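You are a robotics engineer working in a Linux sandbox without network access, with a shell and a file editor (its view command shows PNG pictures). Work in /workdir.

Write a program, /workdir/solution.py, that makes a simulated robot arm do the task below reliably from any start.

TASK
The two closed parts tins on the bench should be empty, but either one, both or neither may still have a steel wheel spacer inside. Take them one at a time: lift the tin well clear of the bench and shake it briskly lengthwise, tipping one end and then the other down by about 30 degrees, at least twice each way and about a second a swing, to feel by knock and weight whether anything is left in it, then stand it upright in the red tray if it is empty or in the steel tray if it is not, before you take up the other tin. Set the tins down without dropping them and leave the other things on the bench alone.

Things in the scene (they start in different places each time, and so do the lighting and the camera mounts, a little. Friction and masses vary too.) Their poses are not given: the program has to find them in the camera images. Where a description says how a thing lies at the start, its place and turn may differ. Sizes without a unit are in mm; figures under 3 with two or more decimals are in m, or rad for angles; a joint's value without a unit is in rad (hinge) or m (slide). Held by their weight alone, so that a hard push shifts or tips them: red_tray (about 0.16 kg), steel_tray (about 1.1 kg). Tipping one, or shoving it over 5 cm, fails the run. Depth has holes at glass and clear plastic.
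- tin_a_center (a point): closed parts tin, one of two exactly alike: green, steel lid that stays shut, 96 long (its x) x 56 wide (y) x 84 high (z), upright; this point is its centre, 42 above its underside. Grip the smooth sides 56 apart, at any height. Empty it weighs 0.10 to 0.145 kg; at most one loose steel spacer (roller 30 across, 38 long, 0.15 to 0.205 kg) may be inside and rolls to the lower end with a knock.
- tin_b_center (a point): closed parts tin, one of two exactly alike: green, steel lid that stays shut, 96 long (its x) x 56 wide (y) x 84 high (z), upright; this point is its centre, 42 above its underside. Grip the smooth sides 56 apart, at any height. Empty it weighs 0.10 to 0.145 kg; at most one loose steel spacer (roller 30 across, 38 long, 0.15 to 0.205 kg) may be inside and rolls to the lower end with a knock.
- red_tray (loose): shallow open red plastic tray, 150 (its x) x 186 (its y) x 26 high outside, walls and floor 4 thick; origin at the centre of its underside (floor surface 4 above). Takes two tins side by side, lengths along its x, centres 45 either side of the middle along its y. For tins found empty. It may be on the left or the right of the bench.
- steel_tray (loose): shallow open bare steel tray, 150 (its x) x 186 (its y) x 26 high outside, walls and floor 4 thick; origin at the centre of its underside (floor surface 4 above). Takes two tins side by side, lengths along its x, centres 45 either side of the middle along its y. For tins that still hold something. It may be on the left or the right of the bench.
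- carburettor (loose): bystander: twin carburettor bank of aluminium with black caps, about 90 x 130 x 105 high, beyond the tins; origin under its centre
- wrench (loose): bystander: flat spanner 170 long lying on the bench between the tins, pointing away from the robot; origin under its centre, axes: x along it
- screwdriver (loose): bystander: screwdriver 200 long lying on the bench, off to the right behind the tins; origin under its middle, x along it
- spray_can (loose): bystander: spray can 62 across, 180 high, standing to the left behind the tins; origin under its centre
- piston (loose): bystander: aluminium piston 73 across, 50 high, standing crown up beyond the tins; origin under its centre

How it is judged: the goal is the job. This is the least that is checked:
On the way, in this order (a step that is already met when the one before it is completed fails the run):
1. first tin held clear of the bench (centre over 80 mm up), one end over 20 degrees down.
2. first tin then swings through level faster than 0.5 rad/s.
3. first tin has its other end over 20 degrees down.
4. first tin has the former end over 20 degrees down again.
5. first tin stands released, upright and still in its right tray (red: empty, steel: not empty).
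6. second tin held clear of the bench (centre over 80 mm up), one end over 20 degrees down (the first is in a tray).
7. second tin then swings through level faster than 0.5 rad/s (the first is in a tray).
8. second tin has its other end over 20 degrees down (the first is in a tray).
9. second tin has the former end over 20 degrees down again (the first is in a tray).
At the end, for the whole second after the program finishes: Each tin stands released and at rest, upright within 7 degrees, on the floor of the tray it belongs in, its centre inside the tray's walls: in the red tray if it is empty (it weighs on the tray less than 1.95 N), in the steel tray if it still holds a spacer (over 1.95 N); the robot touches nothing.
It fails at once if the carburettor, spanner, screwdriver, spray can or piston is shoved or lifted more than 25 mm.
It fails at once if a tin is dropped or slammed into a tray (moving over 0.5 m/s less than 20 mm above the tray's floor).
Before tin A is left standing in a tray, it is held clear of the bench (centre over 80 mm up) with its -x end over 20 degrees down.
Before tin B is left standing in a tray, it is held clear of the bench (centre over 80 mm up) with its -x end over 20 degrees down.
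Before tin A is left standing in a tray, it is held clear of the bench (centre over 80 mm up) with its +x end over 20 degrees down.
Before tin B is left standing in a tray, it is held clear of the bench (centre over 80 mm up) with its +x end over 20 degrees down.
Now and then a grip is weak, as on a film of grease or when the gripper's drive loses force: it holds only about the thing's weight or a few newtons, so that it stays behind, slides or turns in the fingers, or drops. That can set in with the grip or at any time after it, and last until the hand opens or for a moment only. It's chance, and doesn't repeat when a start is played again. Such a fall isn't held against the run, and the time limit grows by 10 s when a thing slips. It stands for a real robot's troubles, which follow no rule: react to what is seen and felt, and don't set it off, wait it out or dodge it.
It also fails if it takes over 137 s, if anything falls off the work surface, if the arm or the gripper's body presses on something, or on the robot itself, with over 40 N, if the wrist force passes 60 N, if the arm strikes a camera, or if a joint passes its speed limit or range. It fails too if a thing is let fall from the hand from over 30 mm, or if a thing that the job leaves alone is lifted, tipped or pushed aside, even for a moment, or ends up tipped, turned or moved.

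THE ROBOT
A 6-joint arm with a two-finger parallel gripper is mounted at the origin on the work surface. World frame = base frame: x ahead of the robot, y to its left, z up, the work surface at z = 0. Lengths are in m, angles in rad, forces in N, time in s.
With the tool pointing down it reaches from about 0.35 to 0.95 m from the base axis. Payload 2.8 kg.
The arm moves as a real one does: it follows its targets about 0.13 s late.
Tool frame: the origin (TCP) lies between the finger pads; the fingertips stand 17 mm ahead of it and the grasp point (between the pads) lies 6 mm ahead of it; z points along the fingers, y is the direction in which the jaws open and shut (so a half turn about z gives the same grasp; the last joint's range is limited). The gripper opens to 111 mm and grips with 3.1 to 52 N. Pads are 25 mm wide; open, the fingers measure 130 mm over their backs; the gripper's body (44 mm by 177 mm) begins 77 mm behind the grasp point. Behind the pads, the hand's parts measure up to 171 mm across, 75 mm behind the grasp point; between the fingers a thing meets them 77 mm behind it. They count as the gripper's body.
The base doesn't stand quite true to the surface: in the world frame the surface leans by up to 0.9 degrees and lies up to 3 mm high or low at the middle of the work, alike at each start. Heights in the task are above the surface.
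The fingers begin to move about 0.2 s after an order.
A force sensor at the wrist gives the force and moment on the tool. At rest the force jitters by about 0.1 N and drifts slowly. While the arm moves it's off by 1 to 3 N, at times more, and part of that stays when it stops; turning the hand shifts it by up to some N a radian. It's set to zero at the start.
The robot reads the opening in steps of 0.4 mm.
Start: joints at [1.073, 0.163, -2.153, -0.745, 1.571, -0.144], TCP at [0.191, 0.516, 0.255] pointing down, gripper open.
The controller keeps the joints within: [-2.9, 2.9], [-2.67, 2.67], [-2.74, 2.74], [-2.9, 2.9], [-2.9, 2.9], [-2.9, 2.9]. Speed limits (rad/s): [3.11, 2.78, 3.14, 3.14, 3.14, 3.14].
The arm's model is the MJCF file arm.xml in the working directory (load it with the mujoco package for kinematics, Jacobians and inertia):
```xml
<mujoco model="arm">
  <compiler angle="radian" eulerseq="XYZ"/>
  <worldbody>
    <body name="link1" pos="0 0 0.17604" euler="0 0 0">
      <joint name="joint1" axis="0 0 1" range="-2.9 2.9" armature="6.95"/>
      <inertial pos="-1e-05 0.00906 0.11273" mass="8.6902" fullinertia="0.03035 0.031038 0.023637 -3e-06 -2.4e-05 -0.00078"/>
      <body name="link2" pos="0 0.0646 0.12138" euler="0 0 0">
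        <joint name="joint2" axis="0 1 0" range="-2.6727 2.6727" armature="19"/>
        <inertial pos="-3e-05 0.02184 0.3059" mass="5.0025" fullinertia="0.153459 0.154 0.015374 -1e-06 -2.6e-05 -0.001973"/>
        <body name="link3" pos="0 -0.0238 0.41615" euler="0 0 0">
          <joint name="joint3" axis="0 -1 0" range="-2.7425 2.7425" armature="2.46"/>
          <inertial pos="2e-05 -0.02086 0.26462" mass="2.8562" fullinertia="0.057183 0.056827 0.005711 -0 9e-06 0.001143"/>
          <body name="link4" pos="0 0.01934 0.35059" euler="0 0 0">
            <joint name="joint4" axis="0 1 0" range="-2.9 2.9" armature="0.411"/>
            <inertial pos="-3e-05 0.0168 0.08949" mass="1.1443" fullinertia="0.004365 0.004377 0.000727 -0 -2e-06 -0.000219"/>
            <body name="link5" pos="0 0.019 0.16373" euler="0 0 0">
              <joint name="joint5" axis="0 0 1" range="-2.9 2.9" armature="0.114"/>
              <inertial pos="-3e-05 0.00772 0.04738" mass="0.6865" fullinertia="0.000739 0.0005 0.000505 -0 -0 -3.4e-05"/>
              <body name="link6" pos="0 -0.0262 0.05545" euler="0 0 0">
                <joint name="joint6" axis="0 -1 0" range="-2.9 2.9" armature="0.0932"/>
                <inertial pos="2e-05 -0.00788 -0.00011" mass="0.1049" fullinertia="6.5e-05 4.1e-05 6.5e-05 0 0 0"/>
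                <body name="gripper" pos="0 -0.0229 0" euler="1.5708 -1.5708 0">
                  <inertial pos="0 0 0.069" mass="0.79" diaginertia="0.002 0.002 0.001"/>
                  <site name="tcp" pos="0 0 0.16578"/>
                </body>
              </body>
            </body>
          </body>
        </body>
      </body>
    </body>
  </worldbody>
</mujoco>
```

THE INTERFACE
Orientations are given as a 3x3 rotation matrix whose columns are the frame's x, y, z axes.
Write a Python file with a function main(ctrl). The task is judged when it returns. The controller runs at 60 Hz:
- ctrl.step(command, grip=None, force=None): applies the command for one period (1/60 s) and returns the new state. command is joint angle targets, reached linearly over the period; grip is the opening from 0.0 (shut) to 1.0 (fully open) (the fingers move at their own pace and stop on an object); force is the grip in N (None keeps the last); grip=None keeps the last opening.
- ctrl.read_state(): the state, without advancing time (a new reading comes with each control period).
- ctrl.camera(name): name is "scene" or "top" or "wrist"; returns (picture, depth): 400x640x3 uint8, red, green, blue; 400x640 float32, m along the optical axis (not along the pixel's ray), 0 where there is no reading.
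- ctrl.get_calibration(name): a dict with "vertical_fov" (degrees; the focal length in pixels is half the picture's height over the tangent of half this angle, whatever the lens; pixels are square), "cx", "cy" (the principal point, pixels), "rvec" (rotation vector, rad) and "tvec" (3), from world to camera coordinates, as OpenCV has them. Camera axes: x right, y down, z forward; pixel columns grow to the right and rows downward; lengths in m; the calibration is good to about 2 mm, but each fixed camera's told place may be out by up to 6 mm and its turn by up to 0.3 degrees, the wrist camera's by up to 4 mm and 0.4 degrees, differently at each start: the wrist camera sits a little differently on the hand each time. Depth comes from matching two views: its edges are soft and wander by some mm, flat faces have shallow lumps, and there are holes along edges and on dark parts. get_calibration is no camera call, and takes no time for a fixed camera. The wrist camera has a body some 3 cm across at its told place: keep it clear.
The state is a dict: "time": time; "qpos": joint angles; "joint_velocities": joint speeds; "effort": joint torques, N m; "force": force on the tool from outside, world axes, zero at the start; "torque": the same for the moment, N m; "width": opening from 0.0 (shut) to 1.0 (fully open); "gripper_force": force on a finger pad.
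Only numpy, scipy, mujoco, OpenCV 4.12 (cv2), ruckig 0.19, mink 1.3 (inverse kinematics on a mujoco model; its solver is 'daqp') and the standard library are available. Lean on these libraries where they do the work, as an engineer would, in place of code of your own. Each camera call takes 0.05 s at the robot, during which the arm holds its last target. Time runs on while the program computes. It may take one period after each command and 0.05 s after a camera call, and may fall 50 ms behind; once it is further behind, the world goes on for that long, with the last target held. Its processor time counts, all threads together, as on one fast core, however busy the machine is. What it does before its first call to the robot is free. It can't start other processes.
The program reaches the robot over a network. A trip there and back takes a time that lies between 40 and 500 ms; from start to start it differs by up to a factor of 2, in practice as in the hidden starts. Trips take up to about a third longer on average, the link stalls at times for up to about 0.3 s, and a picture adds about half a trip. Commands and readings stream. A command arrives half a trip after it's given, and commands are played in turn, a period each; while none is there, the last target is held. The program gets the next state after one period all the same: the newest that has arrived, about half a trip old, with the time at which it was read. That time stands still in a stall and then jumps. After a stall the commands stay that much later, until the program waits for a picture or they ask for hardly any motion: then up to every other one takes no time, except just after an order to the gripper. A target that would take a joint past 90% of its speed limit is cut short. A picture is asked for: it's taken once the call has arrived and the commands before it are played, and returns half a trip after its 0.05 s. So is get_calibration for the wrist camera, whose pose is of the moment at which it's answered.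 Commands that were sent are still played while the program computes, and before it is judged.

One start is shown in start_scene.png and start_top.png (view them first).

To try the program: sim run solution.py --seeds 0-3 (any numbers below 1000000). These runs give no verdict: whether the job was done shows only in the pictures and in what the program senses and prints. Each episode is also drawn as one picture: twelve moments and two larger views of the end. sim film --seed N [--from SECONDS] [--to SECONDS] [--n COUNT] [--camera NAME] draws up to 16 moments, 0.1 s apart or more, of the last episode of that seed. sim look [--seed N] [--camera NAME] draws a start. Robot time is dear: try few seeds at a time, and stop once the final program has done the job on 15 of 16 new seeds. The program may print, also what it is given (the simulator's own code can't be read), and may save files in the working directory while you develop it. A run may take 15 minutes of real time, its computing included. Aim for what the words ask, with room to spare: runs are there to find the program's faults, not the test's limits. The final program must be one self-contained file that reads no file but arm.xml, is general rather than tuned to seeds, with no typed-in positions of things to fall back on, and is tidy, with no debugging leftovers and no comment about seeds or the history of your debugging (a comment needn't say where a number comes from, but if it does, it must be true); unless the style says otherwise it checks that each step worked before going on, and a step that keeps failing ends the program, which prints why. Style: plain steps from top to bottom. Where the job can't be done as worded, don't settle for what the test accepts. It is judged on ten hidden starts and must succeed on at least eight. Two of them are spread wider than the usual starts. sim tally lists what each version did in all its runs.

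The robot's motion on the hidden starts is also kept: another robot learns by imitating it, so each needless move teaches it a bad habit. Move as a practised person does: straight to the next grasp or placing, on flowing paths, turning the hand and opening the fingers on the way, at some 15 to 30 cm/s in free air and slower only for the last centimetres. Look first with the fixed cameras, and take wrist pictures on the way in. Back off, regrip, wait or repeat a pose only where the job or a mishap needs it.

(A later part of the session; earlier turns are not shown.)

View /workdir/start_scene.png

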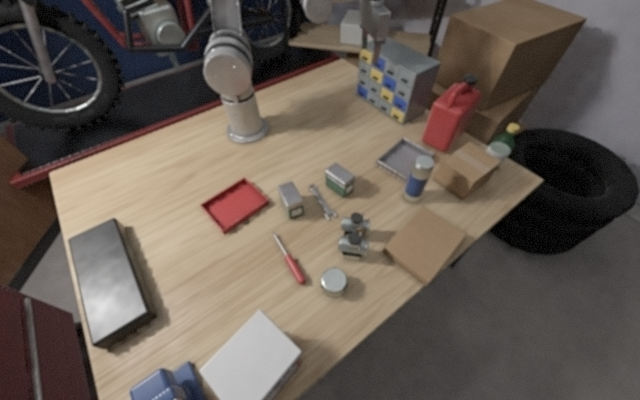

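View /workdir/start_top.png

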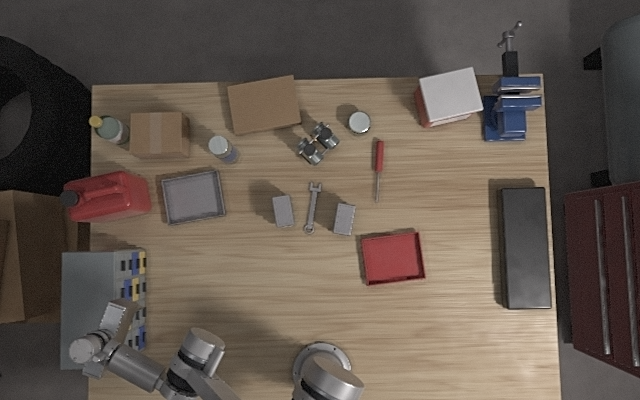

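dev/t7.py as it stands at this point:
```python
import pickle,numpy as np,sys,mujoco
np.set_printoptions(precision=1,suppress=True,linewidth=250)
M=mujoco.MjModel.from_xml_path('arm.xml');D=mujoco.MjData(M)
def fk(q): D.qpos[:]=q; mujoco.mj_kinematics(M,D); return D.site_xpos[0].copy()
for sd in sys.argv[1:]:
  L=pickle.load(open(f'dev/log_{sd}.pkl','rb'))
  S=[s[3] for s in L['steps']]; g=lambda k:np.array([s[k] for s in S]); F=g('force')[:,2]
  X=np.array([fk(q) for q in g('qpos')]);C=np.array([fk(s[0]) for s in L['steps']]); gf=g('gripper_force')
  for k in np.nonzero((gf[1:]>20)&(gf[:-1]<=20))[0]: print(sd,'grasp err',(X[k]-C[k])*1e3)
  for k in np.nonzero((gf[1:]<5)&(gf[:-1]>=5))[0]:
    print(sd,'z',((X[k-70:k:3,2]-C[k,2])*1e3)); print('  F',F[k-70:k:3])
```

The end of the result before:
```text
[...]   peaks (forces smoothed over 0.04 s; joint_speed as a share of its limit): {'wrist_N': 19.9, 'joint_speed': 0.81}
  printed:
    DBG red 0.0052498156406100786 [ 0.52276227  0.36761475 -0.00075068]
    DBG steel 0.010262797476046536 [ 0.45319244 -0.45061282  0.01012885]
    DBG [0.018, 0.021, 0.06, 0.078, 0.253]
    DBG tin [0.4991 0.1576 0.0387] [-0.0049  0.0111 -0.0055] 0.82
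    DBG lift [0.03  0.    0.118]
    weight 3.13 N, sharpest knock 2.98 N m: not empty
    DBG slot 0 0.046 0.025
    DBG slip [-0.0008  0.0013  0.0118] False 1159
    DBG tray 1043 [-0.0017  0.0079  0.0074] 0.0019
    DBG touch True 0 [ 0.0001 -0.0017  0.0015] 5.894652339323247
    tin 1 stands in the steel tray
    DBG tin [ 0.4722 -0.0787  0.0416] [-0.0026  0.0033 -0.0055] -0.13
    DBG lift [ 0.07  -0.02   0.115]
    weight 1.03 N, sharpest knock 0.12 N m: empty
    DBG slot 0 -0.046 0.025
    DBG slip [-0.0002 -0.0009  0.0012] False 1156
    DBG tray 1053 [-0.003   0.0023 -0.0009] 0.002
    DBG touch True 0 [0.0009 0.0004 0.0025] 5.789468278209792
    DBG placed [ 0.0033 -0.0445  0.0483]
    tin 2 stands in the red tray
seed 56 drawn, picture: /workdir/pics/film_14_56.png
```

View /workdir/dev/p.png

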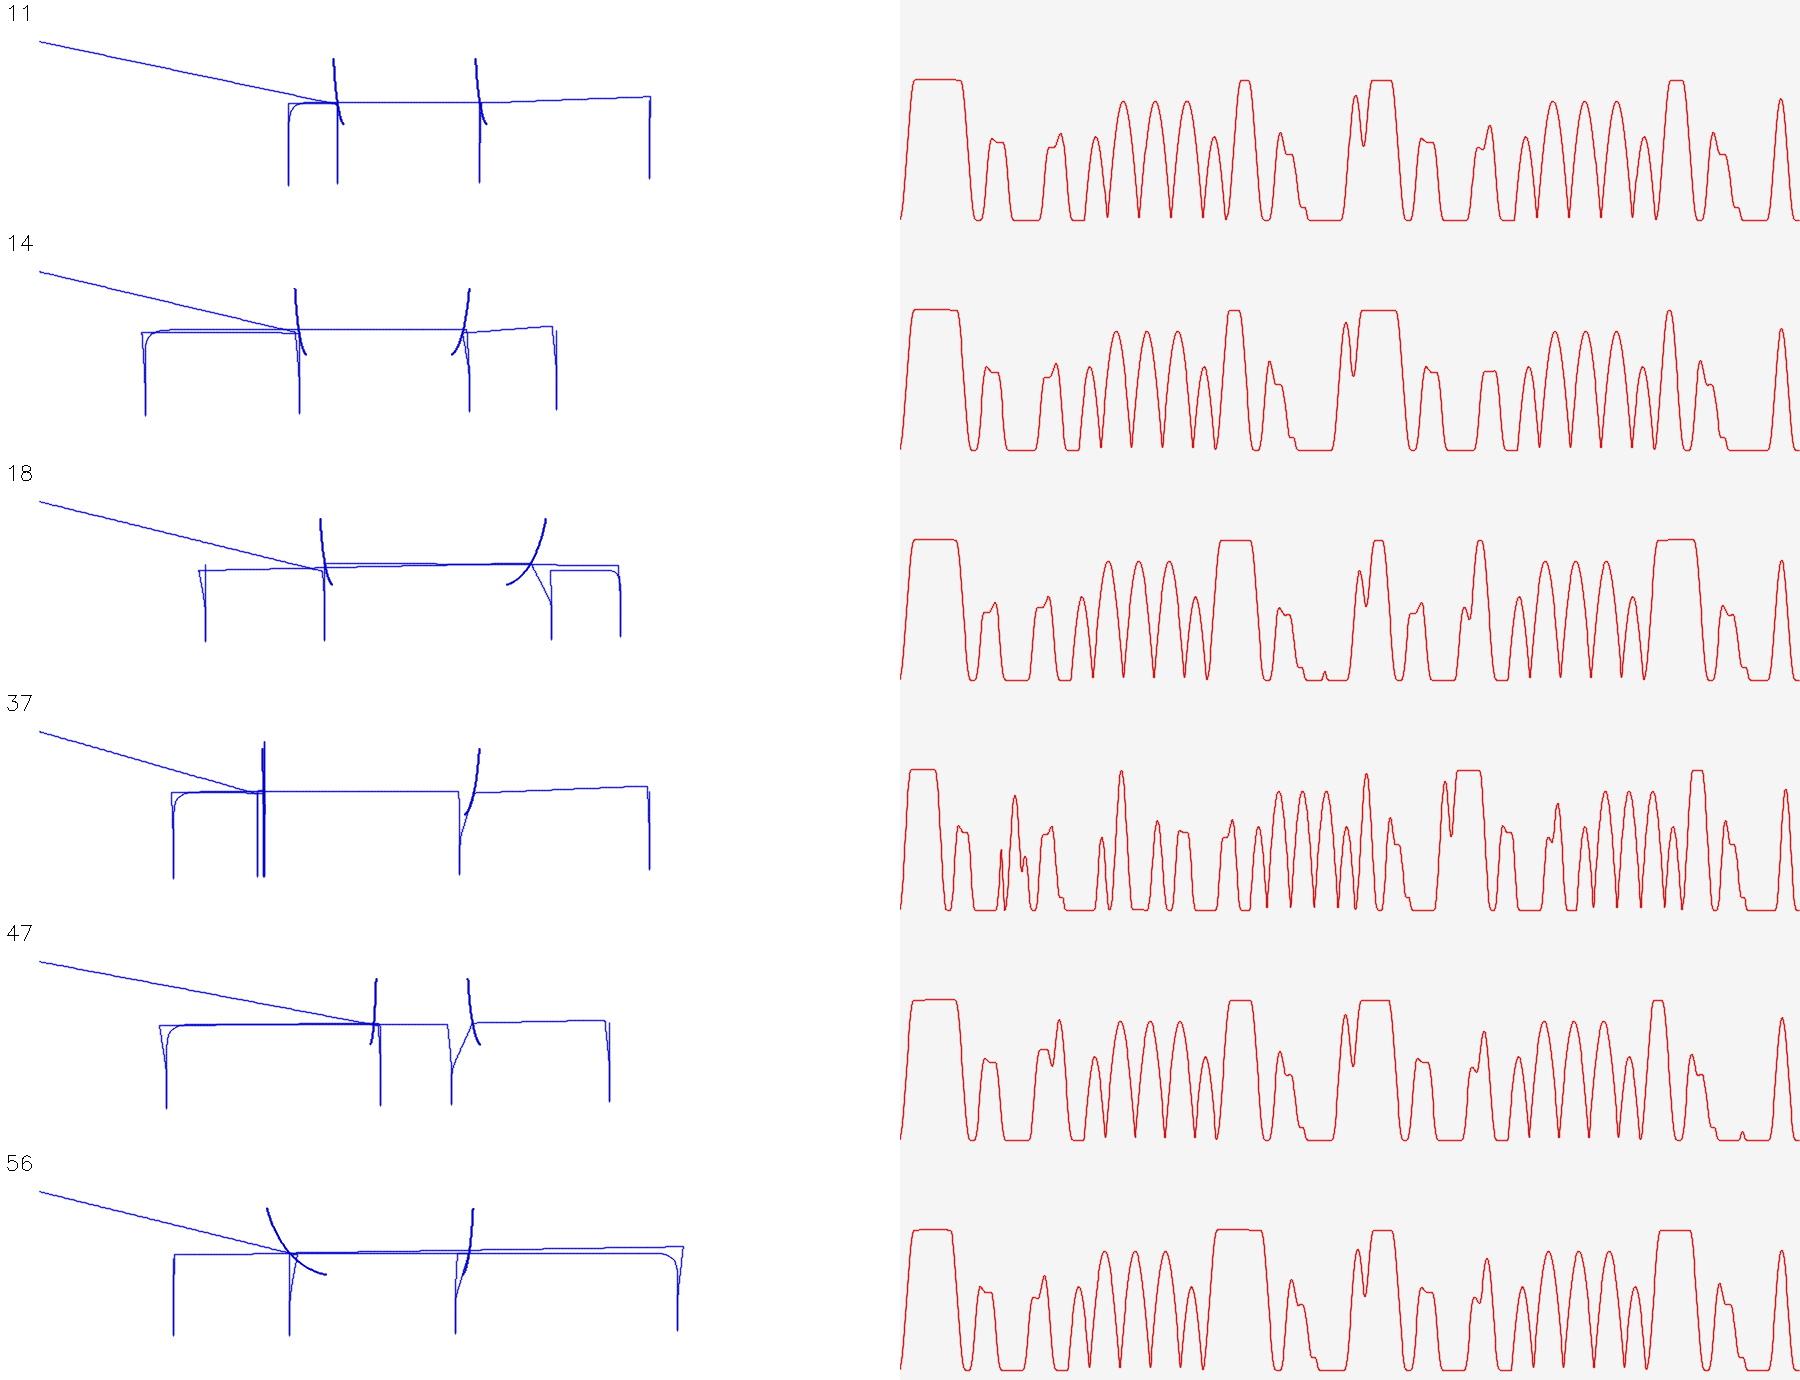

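```bash
cd /workdir; python dev/plot.py 11 350 750; cp dev/p.png dev/p1.png;  python dev/plot.py 37 200 800; cp dev/p.png dev/p2.png; python dev/plot.py 18 1650 1950; python dev/t7.py 18 11 37
```

View /workdir/dev/p1.png

View /workdir/dev/p2.png

View /workdir/dev/p.png

```text
18 grasp err [-0.2 -0.2 -1.2]
18 grasp err [-0.9  0.8  0.3]
18 z [5.6 5.3 5.  4.5 3.9 3.3 2.9 2.7 2.7 2.7 2.7 2.7 2.7 2.6 2.7 2.6 2.7 2.6 2.6 2.5 2.5 2.5 2.5 2.5]
  F [-1.1 -0.8 -0.5 -0.5 -1.1 -1.  -1.1  0.1 -0.   0.2  0.1  0.1  0.1  3.8  2.7  3.1  3.2 10.  16.5 20.  25.1 24.5 24.3 24.3]
18 z [97.4 92.9 82.3 75.7 66.4 59.  53.2 46.6 41.2 32.7 26.2 19.9 14.   9.9  6.7  6.   5.7  5.6  5.4  4.7  4.3  4.   3.9  4. ]
  F [-0.9 -0.6 -2.7 -2.7 -3.2 -2.7 -1.8 -2.3 -2.5 -2.5 -3.6 -2.7 -3.3 -2.5  4.9 19.3 26.  27.9 30.  29.3 29.8 29.5 29.5 29.3]
11 grasp err [ 0.9 -0.3 -0.9]
11 grasp err [-0.4 -0.5 -1.4]
11 z [47.2 41.2 35.1 28.8 21.4 15.7 11.   8.7  6.3  5.   4.4  3.8  2.9  2.2  2.2  2.2  2.2  2.2  2.2  2.2  2.2  2.2  2.2  2.2]
  F [-1.  -0.3 -0.1 -1.9 -1.4 -1.7 -1.7 -2.5 -2.  -1.4 -1.2 -0.7 -0.3 15.2 19.8 17.5 17.6 17.6 17.5 17.6 17.6 17.6 17.6 17.6]
11 z [78.2 69.2 59.8 52.8 46.1 39.9 33.8 29.8 24.1 18.7 12.8  9.9  5.7  5.1  5.   4.9  4.8  4.7  4.6  4.6  4.5  4.5  4.6  4.6]
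  F [-1.5 -3.1 -3.1 -1.8 -3.5 -2.7 -2.9 -3.  -2.1 -3.7 -2.7 -3.2  3.3 11.7 13.3 16.4 19.9 26.8 27.2 25.9 25.8 25.8 25.7 25.6]
37 grasp err [ 0.3 -0.6 -1.1]
37 grasp err [  0.9  -0.5 -26. ]
37 grasp err [-1.2 -0.4 -1.6]
37 grasp err [ 0.2 -0.3 -1. ]
37 z [44.4 34.7 20.4 15.3 10.8  8.3  6.8  5.6  5.3  4.6  2.8  1.9  1.9  2.   1.9  1.9  1.9  1.9  1.9  1.9  1.9  2.   1.9  1.9]
  F [-3.  -3.9 -2.6 -3.2 -3.6 -4.  -3.5 -3.4 -3.  -2.5 -2.9 10.7 10.1 10.2 10.1 10.2 10.1 10.1 10.1 10.1 10.  10.1 10.  10.1]
37 z [71.2 62.4 53.6 48.  40.7 34.5 28.2 24.9 18.6 15.5  6.8  5.8  5.6  5.6  5.3  4.7  4.2  3.8  3.6  3.6  3.6  3.6  3.6  3.6]
  F [-2.  -4.  -4.4 -3.3 -2.4 -4.  -3.  -2.5 -2.2 -4.   4.5 19.4 24.9 25.9 29.7 29.1 29.7 29.8 29.7 29.6 29.6 29.6 29.5 29.6]
37 z [30.  24.6 18.4 14.6  8.4  5.8  4.3  3.4  2.9  2.3  1.7  1.1  1.1  1.1  1.1  1.1  1.1  1.1  1.1  1.1  1.1  1.1  1.1  1.1]
  F [-0.5 -1.7 -1.2 -1.1 -1.3 -1.5 -1.7 -1.1 -0.7 -1.  -0.8  3.3  5.7  5.7  5.7  5.6  5.7  5.7  5.7  5.7  5.7  5.6  5.7  5.7]
```

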